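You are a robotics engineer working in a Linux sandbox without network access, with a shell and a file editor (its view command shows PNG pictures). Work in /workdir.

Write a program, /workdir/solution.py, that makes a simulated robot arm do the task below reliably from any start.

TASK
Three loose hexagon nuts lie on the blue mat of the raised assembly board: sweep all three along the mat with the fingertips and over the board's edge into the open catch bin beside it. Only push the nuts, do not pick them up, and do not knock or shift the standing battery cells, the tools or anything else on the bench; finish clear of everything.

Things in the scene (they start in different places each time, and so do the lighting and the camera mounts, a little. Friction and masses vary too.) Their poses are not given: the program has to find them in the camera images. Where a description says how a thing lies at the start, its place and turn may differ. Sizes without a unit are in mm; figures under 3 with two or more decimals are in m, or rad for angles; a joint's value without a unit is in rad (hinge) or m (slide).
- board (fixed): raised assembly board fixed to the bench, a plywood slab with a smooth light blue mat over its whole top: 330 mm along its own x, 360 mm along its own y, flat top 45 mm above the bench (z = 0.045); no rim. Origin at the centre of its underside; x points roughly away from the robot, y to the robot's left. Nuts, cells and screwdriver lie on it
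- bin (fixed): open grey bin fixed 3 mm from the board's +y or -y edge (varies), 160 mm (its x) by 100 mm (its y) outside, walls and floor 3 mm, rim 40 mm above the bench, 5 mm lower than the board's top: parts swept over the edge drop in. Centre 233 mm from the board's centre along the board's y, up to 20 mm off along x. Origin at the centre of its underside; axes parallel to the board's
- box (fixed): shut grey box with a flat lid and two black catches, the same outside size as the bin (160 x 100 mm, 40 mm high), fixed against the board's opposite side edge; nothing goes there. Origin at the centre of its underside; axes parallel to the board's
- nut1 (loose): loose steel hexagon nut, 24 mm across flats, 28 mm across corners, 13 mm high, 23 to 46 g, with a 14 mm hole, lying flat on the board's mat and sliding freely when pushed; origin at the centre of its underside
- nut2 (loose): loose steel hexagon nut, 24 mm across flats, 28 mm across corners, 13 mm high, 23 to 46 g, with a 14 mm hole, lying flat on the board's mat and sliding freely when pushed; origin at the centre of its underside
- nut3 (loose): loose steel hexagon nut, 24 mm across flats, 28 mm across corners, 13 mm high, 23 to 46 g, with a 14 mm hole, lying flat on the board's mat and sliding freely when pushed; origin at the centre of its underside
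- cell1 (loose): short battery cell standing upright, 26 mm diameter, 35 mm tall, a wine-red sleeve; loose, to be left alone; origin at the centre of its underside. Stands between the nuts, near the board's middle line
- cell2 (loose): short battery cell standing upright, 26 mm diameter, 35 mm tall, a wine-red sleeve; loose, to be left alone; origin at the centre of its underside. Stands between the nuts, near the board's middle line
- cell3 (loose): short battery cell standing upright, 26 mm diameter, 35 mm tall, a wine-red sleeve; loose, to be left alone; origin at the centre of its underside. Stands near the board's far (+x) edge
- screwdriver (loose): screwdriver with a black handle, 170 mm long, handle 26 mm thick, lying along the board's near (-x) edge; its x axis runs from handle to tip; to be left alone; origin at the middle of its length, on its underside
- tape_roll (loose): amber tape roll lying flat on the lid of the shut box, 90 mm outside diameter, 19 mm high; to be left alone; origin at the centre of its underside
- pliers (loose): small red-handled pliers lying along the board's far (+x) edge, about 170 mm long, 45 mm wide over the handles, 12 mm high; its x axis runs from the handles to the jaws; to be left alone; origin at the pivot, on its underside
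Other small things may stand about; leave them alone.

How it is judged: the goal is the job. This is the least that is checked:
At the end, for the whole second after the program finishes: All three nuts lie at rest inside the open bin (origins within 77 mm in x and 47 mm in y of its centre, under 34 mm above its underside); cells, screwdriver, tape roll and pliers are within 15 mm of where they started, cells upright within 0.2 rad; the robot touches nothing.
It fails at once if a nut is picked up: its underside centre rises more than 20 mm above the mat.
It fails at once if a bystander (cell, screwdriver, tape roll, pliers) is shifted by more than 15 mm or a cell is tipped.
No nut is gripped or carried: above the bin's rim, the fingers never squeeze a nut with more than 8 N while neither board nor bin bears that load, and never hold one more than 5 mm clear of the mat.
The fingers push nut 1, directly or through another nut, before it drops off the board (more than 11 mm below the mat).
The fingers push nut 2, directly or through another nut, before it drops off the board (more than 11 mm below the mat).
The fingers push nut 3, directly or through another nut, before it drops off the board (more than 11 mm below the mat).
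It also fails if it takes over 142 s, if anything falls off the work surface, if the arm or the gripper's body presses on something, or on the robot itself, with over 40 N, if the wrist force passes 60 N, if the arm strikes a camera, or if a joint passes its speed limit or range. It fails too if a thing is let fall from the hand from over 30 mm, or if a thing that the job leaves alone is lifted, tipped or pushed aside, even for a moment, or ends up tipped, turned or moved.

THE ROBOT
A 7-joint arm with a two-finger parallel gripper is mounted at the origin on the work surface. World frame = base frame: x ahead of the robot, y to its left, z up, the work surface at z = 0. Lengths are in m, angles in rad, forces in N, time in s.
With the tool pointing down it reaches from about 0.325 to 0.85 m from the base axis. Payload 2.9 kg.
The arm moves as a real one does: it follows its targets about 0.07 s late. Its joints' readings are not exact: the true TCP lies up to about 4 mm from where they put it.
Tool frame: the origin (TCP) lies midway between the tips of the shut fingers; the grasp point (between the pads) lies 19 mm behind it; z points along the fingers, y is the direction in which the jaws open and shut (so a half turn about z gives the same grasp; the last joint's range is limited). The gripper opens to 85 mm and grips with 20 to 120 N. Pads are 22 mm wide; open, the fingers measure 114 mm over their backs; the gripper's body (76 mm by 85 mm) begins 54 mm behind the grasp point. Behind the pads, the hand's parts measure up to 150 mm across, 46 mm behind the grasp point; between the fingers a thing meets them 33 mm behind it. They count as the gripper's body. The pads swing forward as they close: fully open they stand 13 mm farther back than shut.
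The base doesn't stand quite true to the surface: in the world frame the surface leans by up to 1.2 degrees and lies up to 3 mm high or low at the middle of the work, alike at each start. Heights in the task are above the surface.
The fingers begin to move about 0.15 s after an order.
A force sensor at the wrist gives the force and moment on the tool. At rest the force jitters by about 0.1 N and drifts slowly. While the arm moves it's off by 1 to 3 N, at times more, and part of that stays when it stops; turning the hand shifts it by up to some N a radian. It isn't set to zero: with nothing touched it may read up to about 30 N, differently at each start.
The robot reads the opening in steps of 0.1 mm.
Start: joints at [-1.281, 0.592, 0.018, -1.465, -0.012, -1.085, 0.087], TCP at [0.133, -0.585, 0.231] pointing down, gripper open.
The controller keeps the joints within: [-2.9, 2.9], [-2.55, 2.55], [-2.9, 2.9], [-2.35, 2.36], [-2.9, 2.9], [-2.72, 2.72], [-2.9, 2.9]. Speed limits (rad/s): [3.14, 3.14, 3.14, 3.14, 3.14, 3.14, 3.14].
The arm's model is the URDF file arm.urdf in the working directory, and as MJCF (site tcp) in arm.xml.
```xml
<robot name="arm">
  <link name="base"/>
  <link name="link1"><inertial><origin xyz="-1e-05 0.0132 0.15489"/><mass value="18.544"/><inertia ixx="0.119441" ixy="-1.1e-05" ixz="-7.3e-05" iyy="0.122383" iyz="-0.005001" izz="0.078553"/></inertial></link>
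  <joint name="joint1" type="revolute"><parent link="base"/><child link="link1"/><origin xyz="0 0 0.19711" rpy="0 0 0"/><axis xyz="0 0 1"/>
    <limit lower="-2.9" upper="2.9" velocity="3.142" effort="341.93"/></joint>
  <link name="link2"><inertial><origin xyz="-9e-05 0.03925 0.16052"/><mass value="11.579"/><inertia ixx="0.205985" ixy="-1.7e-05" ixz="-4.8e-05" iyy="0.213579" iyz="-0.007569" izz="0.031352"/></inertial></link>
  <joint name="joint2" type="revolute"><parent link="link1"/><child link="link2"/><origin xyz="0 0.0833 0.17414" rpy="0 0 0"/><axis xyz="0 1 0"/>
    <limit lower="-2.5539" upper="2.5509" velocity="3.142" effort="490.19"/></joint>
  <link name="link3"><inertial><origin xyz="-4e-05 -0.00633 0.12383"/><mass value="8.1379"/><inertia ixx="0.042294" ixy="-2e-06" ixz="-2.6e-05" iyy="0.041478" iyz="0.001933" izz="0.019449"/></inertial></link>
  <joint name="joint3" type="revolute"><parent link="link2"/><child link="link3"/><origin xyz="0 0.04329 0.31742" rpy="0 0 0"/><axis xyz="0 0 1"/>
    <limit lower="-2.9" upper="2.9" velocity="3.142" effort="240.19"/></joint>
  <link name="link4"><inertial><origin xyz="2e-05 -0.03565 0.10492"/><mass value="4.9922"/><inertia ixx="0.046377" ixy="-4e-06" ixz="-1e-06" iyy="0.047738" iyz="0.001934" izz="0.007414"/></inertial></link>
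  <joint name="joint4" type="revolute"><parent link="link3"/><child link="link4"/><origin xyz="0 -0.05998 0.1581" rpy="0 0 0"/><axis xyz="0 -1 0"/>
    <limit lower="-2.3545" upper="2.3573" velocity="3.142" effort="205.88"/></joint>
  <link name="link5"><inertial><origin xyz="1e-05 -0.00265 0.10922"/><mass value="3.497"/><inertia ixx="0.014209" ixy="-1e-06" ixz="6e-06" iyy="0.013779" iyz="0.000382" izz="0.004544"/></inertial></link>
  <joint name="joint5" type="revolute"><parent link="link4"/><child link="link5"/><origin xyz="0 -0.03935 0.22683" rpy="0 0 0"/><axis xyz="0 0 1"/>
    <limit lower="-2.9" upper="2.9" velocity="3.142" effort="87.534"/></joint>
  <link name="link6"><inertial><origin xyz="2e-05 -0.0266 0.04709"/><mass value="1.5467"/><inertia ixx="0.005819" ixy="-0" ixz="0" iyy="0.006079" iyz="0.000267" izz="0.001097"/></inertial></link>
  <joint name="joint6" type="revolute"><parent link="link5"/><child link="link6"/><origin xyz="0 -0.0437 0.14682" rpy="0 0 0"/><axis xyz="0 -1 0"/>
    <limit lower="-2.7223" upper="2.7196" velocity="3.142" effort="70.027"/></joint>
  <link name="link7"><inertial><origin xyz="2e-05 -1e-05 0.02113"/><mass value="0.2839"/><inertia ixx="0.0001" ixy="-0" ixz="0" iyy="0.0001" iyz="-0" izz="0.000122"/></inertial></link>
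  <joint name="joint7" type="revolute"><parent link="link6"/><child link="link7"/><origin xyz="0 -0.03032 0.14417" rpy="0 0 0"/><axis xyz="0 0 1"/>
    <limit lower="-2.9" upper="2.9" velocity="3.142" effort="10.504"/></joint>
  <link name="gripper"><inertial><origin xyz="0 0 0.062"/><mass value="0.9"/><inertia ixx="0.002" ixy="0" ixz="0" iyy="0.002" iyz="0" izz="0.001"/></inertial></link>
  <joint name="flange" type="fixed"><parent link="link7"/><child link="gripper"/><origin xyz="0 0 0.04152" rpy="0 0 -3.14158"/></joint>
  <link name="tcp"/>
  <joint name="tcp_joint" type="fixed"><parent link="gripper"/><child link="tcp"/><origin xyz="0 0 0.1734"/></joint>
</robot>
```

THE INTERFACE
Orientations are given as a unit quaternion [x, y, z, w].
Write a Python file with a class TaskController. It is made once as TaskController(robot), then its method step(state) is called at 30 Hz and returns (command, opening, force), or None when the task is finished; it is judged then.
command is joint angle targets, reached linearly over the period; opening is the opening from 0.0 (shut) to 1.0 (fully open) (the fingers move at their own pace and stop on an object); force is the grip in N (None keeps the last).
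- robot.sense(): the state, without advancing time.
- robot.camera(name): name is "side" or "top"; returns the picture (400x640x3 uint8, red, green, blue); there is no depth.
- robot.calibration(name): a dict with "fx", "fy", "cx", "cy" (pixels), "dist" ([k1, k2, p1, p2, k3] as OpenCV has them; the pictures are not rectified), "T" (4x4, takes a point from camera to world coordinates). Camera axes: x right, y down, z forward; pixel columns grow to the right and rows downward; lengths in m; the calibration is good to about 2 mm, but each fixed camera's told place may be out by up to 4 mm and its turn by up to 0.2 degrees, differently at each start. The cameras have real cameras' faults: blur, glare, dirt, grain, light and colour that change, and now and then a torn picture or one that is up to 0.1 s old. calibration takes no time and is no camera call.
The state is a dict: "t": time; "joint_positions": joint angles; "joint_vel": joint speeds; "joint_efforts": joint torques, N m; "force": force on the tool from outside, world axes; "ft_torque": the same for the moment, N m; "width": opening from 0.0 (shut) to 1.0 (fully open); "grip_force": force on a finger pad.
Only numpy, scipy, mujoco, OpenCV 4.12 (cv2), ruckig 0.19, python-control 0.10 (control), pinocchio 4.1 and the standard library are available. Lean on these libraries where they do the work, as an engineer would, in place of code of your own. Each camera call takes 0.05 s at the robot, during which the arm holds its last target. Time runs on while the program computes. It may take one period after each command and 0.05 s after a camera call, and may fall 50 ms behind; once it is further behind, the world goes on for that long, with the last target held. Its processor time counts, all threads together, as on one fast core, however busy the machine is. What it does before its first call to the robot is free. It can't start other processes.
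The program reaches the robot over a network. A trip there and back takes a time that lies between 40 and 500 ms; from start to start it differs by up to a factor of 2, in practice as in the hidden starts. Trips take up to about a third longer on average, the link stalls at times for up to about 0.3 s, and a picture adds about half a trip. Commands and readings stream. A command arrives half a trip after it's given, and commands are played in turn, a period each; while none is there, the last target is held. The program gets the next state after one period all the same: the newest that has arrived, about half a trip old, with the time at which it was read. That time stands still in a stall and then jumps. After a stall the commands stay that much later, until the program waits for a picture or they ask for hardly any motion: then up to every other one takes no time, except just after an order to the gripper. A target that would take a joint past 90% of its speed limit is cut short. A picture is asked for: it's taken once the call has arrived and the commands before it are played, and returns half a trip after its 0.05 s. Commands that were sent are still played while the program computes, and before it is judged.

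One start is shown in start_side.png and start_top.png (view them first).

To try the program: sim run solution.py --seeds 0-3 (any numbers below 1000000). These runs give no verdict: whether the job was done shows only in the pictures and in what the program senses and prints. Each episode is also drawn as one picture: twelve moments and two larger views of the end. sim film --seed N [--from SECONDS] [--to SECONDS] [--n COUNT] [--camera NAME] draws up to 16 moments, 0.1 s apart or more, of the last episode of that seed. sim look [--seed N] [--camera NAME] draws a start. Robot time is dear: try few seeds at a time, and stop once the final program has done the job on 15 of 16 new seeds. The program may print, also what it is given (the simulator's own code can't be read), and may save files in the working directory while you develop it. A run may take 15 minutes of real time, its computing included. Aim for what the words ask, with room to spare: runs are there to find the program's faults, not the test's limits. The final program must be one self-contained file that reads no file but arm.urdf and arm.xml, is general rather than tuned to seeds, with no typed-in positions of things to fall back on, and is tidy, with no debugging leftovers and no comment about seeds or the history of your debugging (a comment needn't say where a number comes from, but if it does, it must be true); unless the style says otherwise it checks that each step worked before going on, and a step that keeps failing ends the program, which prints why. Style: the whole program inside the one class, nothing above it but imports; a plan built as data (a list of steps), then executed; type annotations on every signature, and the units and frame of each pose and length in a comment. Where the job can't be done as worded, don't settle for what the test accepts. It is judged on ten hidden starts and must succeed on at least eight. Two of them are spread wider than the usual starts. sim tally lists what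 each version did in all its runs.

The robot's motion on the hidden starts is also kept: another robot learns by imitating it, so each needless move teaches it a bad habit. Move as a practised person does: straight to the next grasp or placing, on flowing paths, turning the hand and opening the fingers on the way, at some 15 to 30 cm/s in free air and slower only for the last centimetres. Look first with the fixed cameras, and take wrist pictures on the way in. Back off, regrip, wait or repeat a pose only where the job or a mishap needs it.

View /workdir/start_side.png

View /workdir/start_top.png

```bash
cd /workdir; ls -la; cat arm.xml; sim --help; nproc; python -V
```

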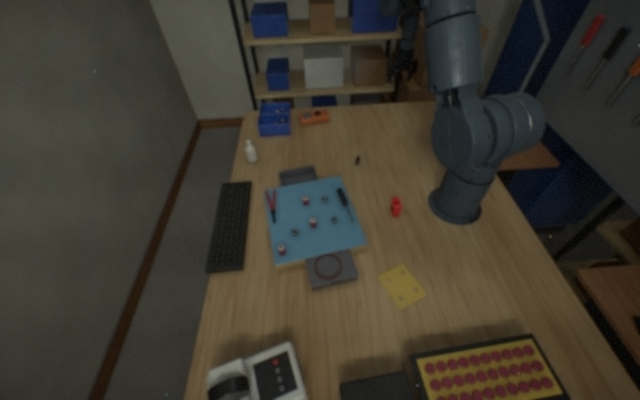

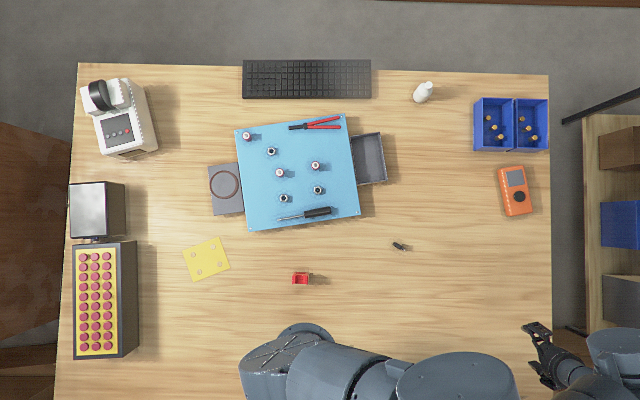

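```text
total 716
drwxr-xr-x  3 agent agent   4096 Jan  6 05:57 .
drwxr-xr-x 23 root  root    4096 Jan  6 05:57 ..
-rw-r--r--  1 agent agent   3506 Jan  1  1970 arm.urdf
-rw-r--r--  1 agent agent   2439 Jan  1  1970 arm.xml
drwxr-xr-x  2 agent agent   4096 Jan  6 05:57 pics
-rw-r--r--  1 agent agent 294244 Jan  1  1970 start_side.png
-rw-r--r--  1 agent agent 415383 Jan  1  1970 start_top.png
<mujoco model="arm">
  <compiler angle="radian" eulerseq="XYZ"/>
  <worldbody>
    <body name="link1" pos="0 0 0.19711" euler="0 0 0">
      <joint name="joint1" axis="0 0 1" range="-2.9 2.9" armature="8.77"/>
      <inertial pos="-1e-05 0.0132 0.15489" mass="18.544" fullinertia="0.119441 0.122383 0.078553 -1.1e-05 -7.3e-05 -0.005001"/>
      <body name="link2" pos="0 0.0833 0.17414" euler="0 0 0">
        <joint name="joint2" axis="0 1 0" range="-2.5539 2.5509" armature="25.7"/>
        <inertial pos="-9e-05 0.03925 0.16052" mass="11.579" fullinertia="0.205985 0.213579 0.031352 -1.7e-05 -4.8e-05 -0.007569"/>
        <body name="link3" pos="0 0.04329 0.31742" euler="0 0 0">
          <joint name="joint3" axis="0 0 1" range="-2.9 2.9" armature="4.81"/>
          <inertial pos="-4e-05 -0.00633 0.12383" mass="8.1379" fullinertia="0.042294 0.041478 0.019449 -2e-06 -2.6e-05 0.001933"/>
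          <body name="link4" pos="0 -0.05998 0.1581" euler="0 0 0">
            <joint name="joint4" axis="0 -1 0" range="-2.3545 2.3573" armature="4.63"/>
            <inertial pos="2e-05 -0.03565 0.10492" mass="4.9922" fullinertia="0.046377 0.047738 0.007414 -4e-06 -1e-06 0.001934"/>
            <body name="link5" pos="0 -0.03935 0.22683" euler="0 0 0">
              <joint name="joint5" axis="0 0 1" range="-2.9 2.9" armature="0.949"/>
              <inertial pos="1e-05 -0.00265 0.10922" mass="3.497" fullinertia="0.014209 0.013779 0.004544 -1e-06 6e-06 0.000382"/>
              <body name="link6" pos="0 -0.0437 0.14682" euler="0 0 0">
                <joint name="joint6" axis="0 -1 0" range="-2.7223 2.7196" armature="0.903"/>
                <inertial pos="2e-05 -0.0266 0.04709" mass="1.5467" fullinertia="0.005819 0.006079 0.001097 -0 0 0.000267"/>
                <body name="link7" pos="0 -0.03032 0.14417" euler="0 0 0">
                  <joint name="joint7" axis="0 0 1" range="-2.9 2.9" armature="0.0408"/>
                  <inertial pos="2e-05 -1e-05 0.02113" mass="0.2839" fullinertia="0.0001 0.0001 0.000122 -0 0 -0"/>
                  <body name="gripper" pos="0 0 0.04152" euler="0 0 -3.14158">
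                    <inertial pos="0 0 0.062" mass="0.9" diaginertia="0.002 0.002 0.001"/>
                    <site name="tcp" pos="0 0 0.1734"/>
                  </body>
                </body>
              </body>
            </body>
          </body>
        </body>
      </body>
    </body>
  </worldbody>
</mujoco>usage: sim [-h] {run,look,film,tally} ...

positional arguments:
  {run,look,film,tally}

options:
  -h, --help            show this help message and exit
4
Python 3.13.15
```

```bash
cd /workdir; for c in run look film tally; do sim $c --help; done; ls pics; python -c "import matplotlib, PIL" ; pip list 2>/dev/null
cat > grab.py <<'E'
import numpy as np, pickle, os, time
class TaskController:
    def __init__(s, robot):
        s.r=robot
        d={'cal':{n:robot.calibration(n) for n in('top','side')},'top':[],'side':[],'t':[]}
        d['s']=robot.sense()
        for i in range(4):
            for n in('top','side'):
                d[n].append(robot.camera(n)); d['t'].append(robot.sense()['t'])
        os.makedirs('data',exist_ok=True)
        pickle.dump(d,open('data/g%d.pkl'%time.time_ns(),'wb'))
        print(d['t']); print(d['cal']); print(d['s'])
    def step(s,st): return None
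E
time sim run grab.py --seeds 0-1; ls data pics
```

```text
usage: sim run [-h] [--seeds SEEDS] [--film] program

positional arguments:
  program

options:
  -h, --help     show this help message and exit
  --seeds SEEDS
  --film
usage: sim look [-h] [--seed SEED] [--camera CAMERA]

options:
  -h, --help       show this help message and exit
  --seed SEED
  --camera CAMERA
usage: sim film [-h] [--seed SEED] [--from START] [--to STOP] [--n N]
                [--camera CAMERA]

options:
  -h, --help       show this help message and exit
  --seed SEED
  --from START
  --to STOP
  --n N
  --camera CAMERA
usage: sim tally [-h] [program]

positional arguments:
  program

options:
  -h, --help  show this help message and exit
seed 0: ran (8.47 s)
  peaks (forces smoothed over 0.04 s; joint_speed as a share of its limit): {'wrist_N': 0.31, 'joint_speed': 0.0}
  printed:
    [0.6, 1.525, 2.4417, 3.2667, 4.1833, 5.0333, 5.8917, 6.8917]
    {'top': {'fx': 366.35, 'fy': 366.46, 'cx': 321.98, 'cy': 193.03, 'dist': array([-0.0326 ,  0.03686, -0.00016, -0.00024, -0.01284]), 'T': array([[-0.0058054 , -0.99759504,  0.06906836,  0.4593688 ],
           [-0.99991459,  0.00498236, -0.01208255, -0.02823604],
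           [ 0.01170936, -0.06913261, -0.99753876,  1.19341938],
           [ 0.        ,  0.        ,  0.        ,  1.        ]])}, 'side': {'fx': 290.0888888888889, 'fy': 290.0888888888889, 'cx': 326.87777777777774, 'cy': 200.47777777777776, 'dist': array([0., 0., 0., 0., 0.]), 'T': array([[-0.99872627,  0.00897754, -0.04965123,  0.59676123],
           [ 0.04013687,  0.73767056, -0.67396675,  0.727838  ],
           [ 0.03057569, -0.67510114, -0.73709129,  0.89665399],
           [ 0.        ,  0.        ,  0.        ,  1.        ]])}}
    {'t': 0.0, 'joint_positions': array([-1.28170365,  0.60201918,  0.01986471, -1.46463446, -0.01054677,
           -1.0848984 ,  0.08720984]), 'joint_vel': array([-0.00830198, -0.00441683, -0.00752307,  0.00271284, -0.00195891,
            0.00032005,  0.00012596]), 'joint_efforts': array([ 1.73707570e+00, -8.29759704e+01, -6.71324549e+00,  3.91191903e+01,
           -1.69500564e+00, -3.63003505e-02,  8.02911643e-03]), 'force': array([  3.55407247,   6.7548724 , -11.30955929]), 'ft_torque': array([ 0.22908546, -0.01370078,  0.06029806]), 'grip_force': 0.0, 'width': 1.0001170960187353}
seed 1: ran (8.32 s)
  peaks (forces smoothed over 0.04 s; joint_speed as a share of its limit): {'wrist_N': 0.31, 'joint_speed': 0.0}
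  printed:
    [0.5917, 1.55, 2.4417, 3.3333, 4.15, 4.9917, 5.9083, 6.7667]
    {'top': {'fx': 366.35, 'fy': 366.46, 'cx': 321.98, 'cy': 193.03, 'dist': array([-0.0326 ,  0.03686, -0.00016, -0.00024, -0.01284]), 'T': array([[-0.02012017, -0.996707  ,  0.07855148,  0.44473495],
           [-0.99976247,  0.01939897, -0.00993365, -0.0182052 ],
           [ 0.00837712, -0.07873269, -0.99686057,  1.21623378],
           [ 0.        ,  0.        ,  0.        ,  1.        ]])}, 'side': {'fx': 290.0888888888889, 'fy': 290.0888888888889, 'cx': 326.87777777777774, 'cy': 200.47777777777776, 'dist': array([0., 0., 0., 0., 0.]), 'T': array([[-0.99712639,  0.05500506, -0.05209032,  0.59651962],
           [ 0.07573528,  0.73984405, -0.66850202,  0.74250721],
           [ 0.00176772, -0.67052608, -0.74188385,  0.91070139],
           [ 0.        ,  0.        ,  0.        ,  1.        ]])}}
    {'t': 0.0, 'joint_positions': array([-1.28169759,  0.60202473,  0.01985626, -1.46464049, -0.01054506,
           -1.08488238,  0.08719787]), 'joint_vel': array([-0.0082095 , -0.00418196, -0.00631648,  0.00325995, -0.00187952,
           -0.00016   ,  0.00030715]), 'joint_efforts': array([ 1.73823923e+00, -8.29673126e+01, -6.70908338e+00,  3.91294965e+01,
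           -1.68729340e+00, -3.29751566e-02,  7.89355888e-03]), 'force': array([ 0.98490029, -6.49384306, -2.91778588]), 'ft_torque': array([ 0.02066169, -0.02343358,  0.02831522]), 'grip_force': 0.0, 'width': 1.0001170960187353}
2 run
data:
g1799215095140321336.pkl
g1799215095189164338.pkl

pics:

real	0m19.800s
user	0m0.043s
sys	0m0.025s
```

```bash
cd /workdir; time sim look --seed 2; sim look --seed 3 --camera top; ls -R pics . | head -40
```

```text
picture: /workdir/pics/look_1.png
picture: /workdir/pics/look_2.png
.:
arm.urdf
arm.xml
data
grab.py
pics
start_side.png
start_top.png

./data:
g1799215095140321336.pkl
g1799215095189164338.pkl

./pics:
look_1.png
look_2.png

pics:
look_1.png
look_2.png

real	0m3.940s
user	0m0.046s
sys	0m0.007s
```

```bash
cd /workdir; python -c "
import cv2
for i in (1,2): print(cv2.imread(f'pics/look_{i}.png').shape)"; mkdir -p looks; for s in $(seq 0 23); do f=$(sim look --seed $s --camera top | awk '{print $2}'); mv $f looks/top$s.png; done
python - <<'E'
import cv2,numpy as np
ims=[cv2.imread(f'looks/top{s}.png') for s in range(24)]
print(ims[0].shape)
k=ims[0].shape[1]/640
c=[cv2.resize(i[int(60*k):int(290*k),int(170*k):int(450*k)],(448,368),interpolation=cv2.INTER_CUBIC) for i in ims]
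for j in range(2):
    cv2.imwrite(f'm{j}.png',np.vstack([np.hstack(c[12*j+4*r:12*j+4*r+4]) for r in range(3)]))
E
```

View /workdir/m0.png

View /workdir/m1.png

View /workdir/pics/look_1.png

```text
(400, 640, 3)
(400, 640, 3)
(400, 640, 3)
```

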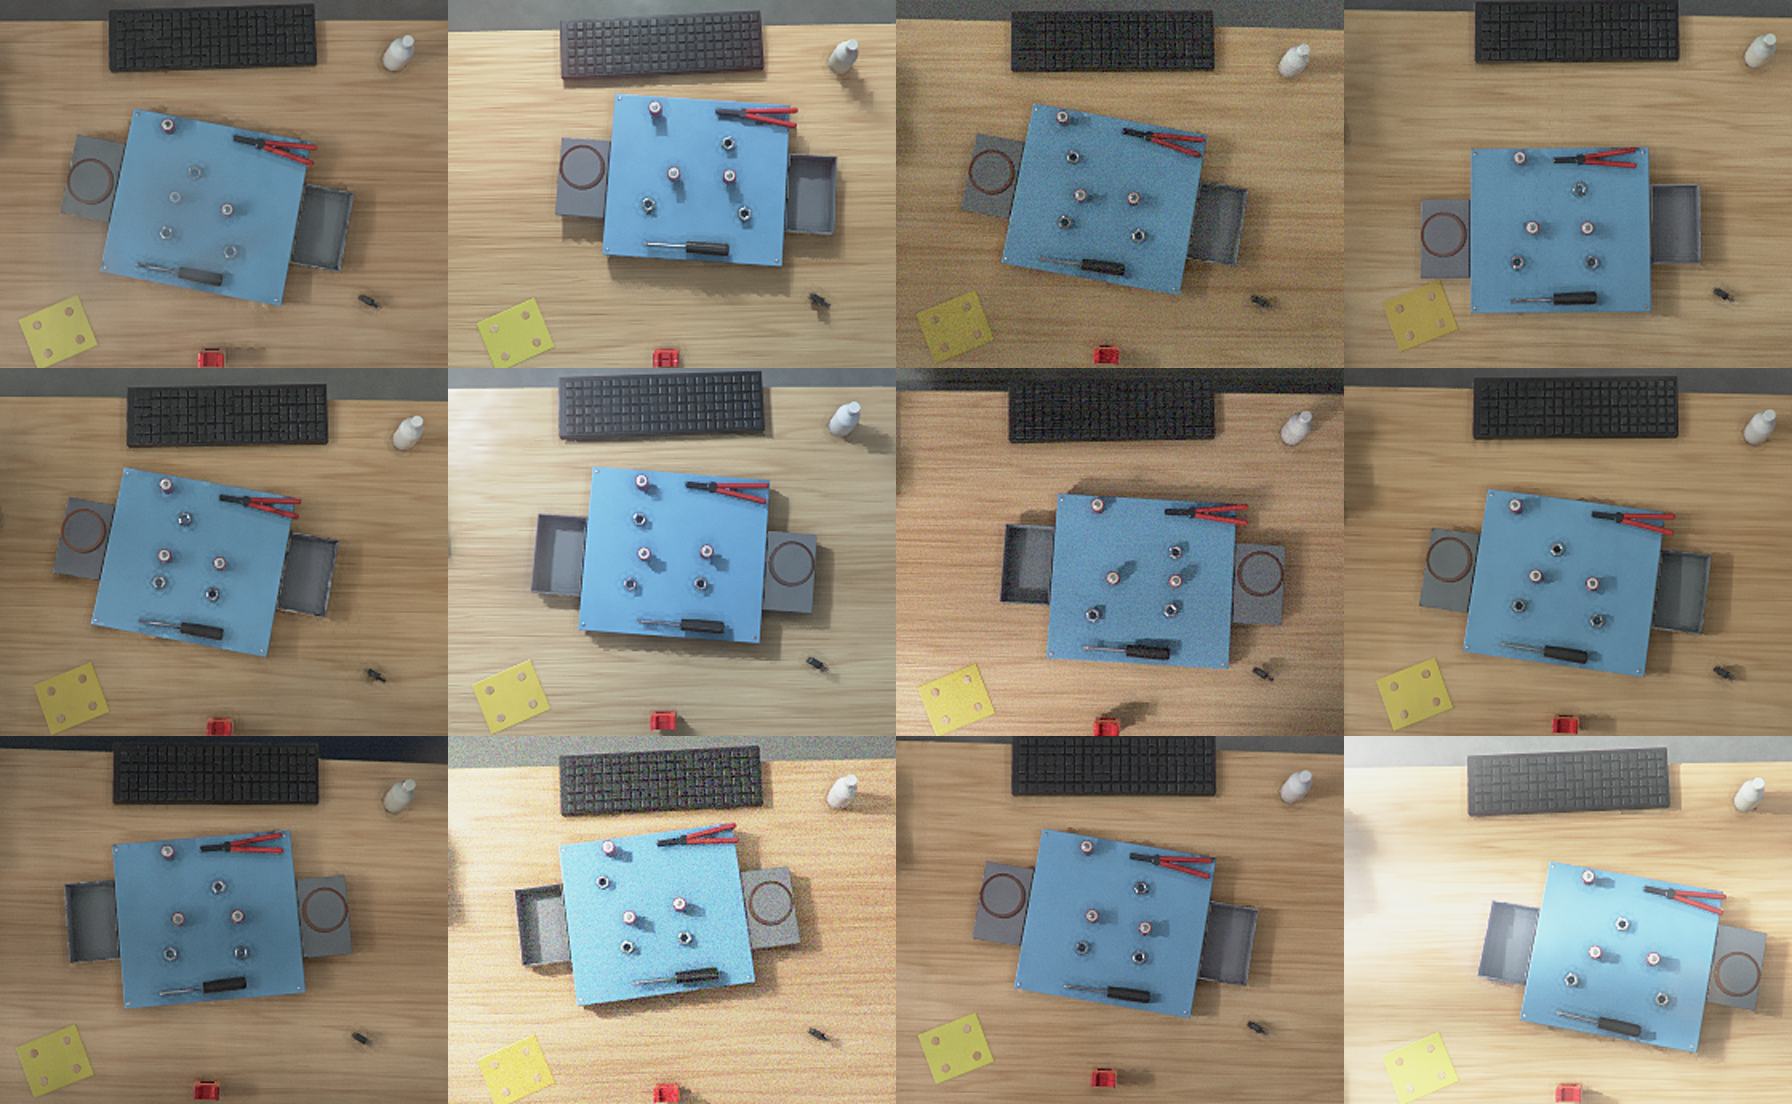

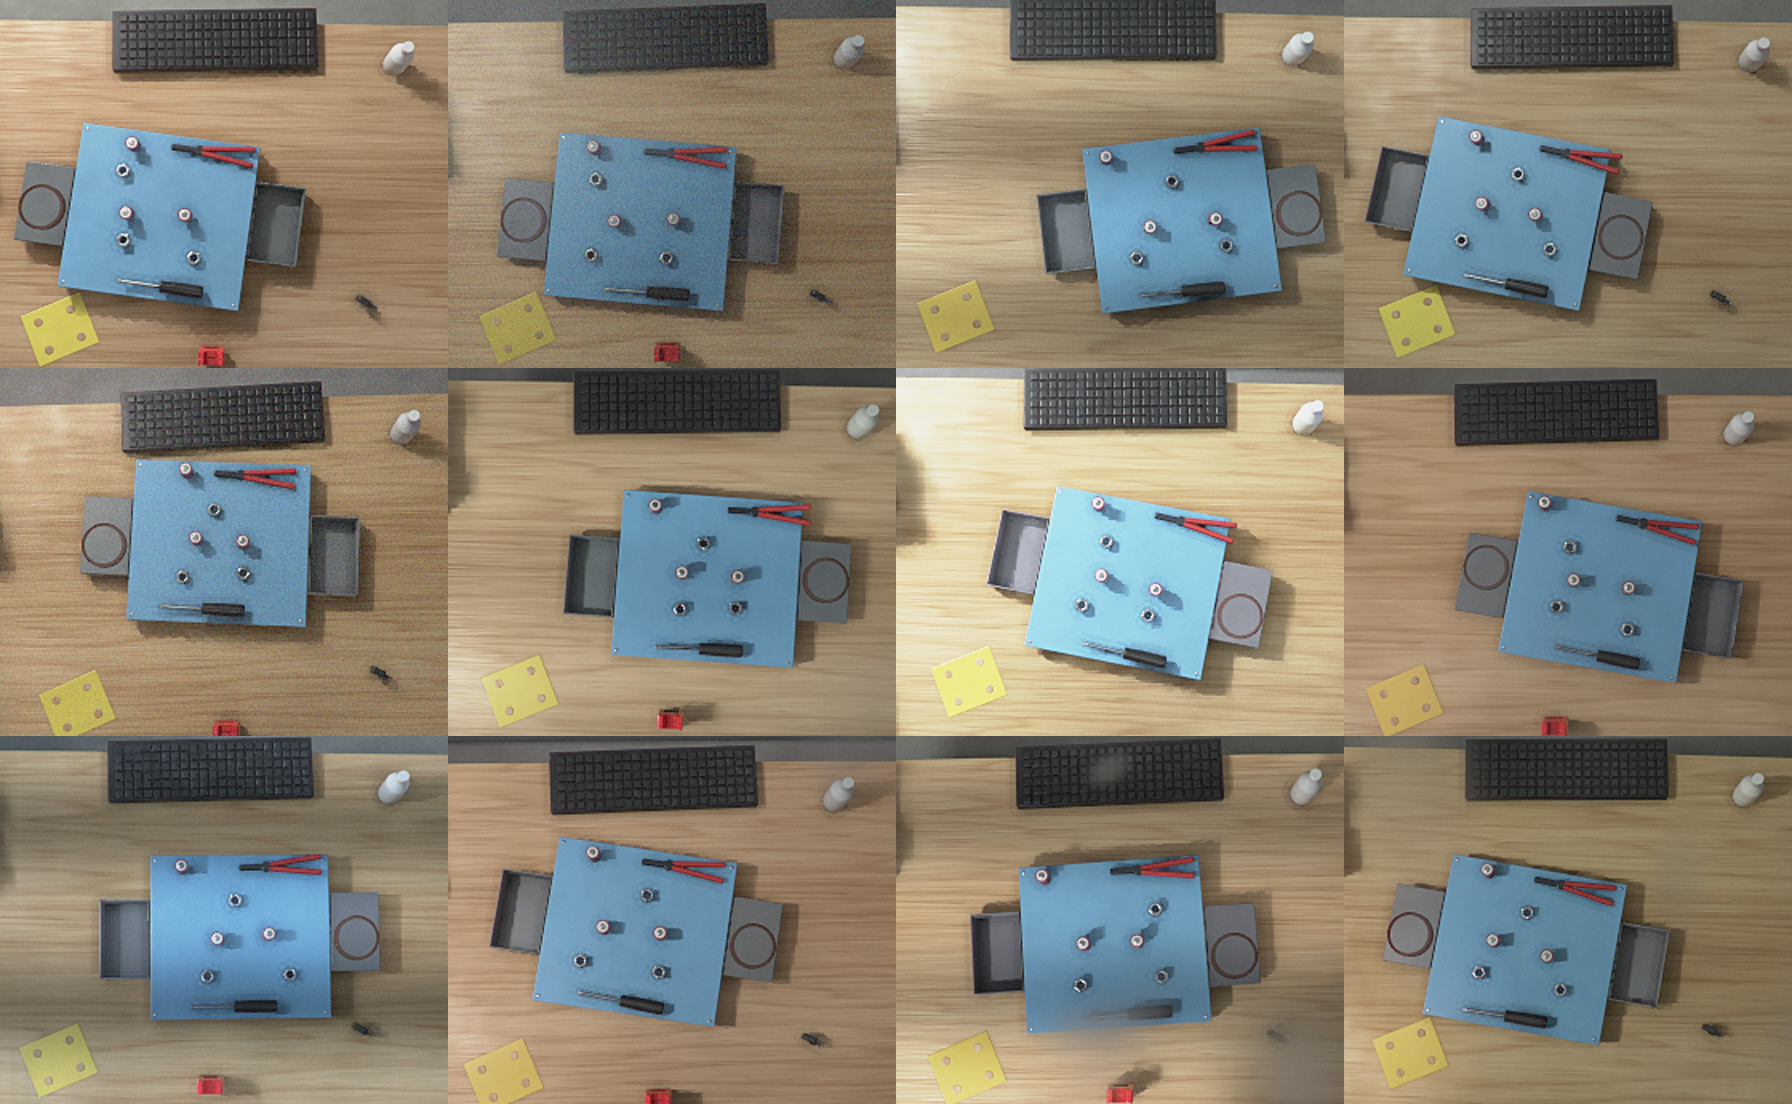

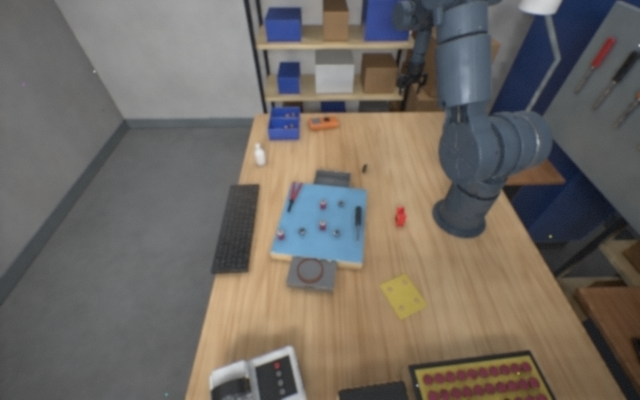

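```bash
cd /workdir; (for s in $(seq 24 79); do f=$(sim look --seed $s --camera top | awk '{print $2}'); mv $f looks/top$s.png; done;for s in $(seq 0 23); do f=$(sim look --seed $s --camera side | awk '{print $2}'); mv $f looks/side$s.png; done)
python - <<'E'
import cv2,numpy as np
ims=[cv2.imread(f'looks/top{s}.png') for s in (0,2,9,11,22,8)]
c=[cv2.resize(i[110:260,200:420],None,fx=3,fy=3,interpolation=cv2.INTER_CUBIC) for i in ims]
ims=[cv2.imread(f'looks/side{s}.png') for s in (0,9,11)]
c+=[cv2.resize(i[150:300,210:430],None,fx=3,fy=3,interpolation=cv2.INTER_CUBIC) for i in ims]
cv2.imwrite('m0.png',np.vstack([np.hstack(c[3*r:3*r+3]) for r in range(3)]))
ims=[cv2.imread(f'looks/top{s}.png') for s in range(24,80)]
c=[i[70:290,170:450] for i in ims]
cv2.imwrite('m1.png',np.vstack([np.hstack(c[7*r:7*r+7]) for r in range(8)]))
E
```

View /workdir/m0.png

View /workdir/m1.png

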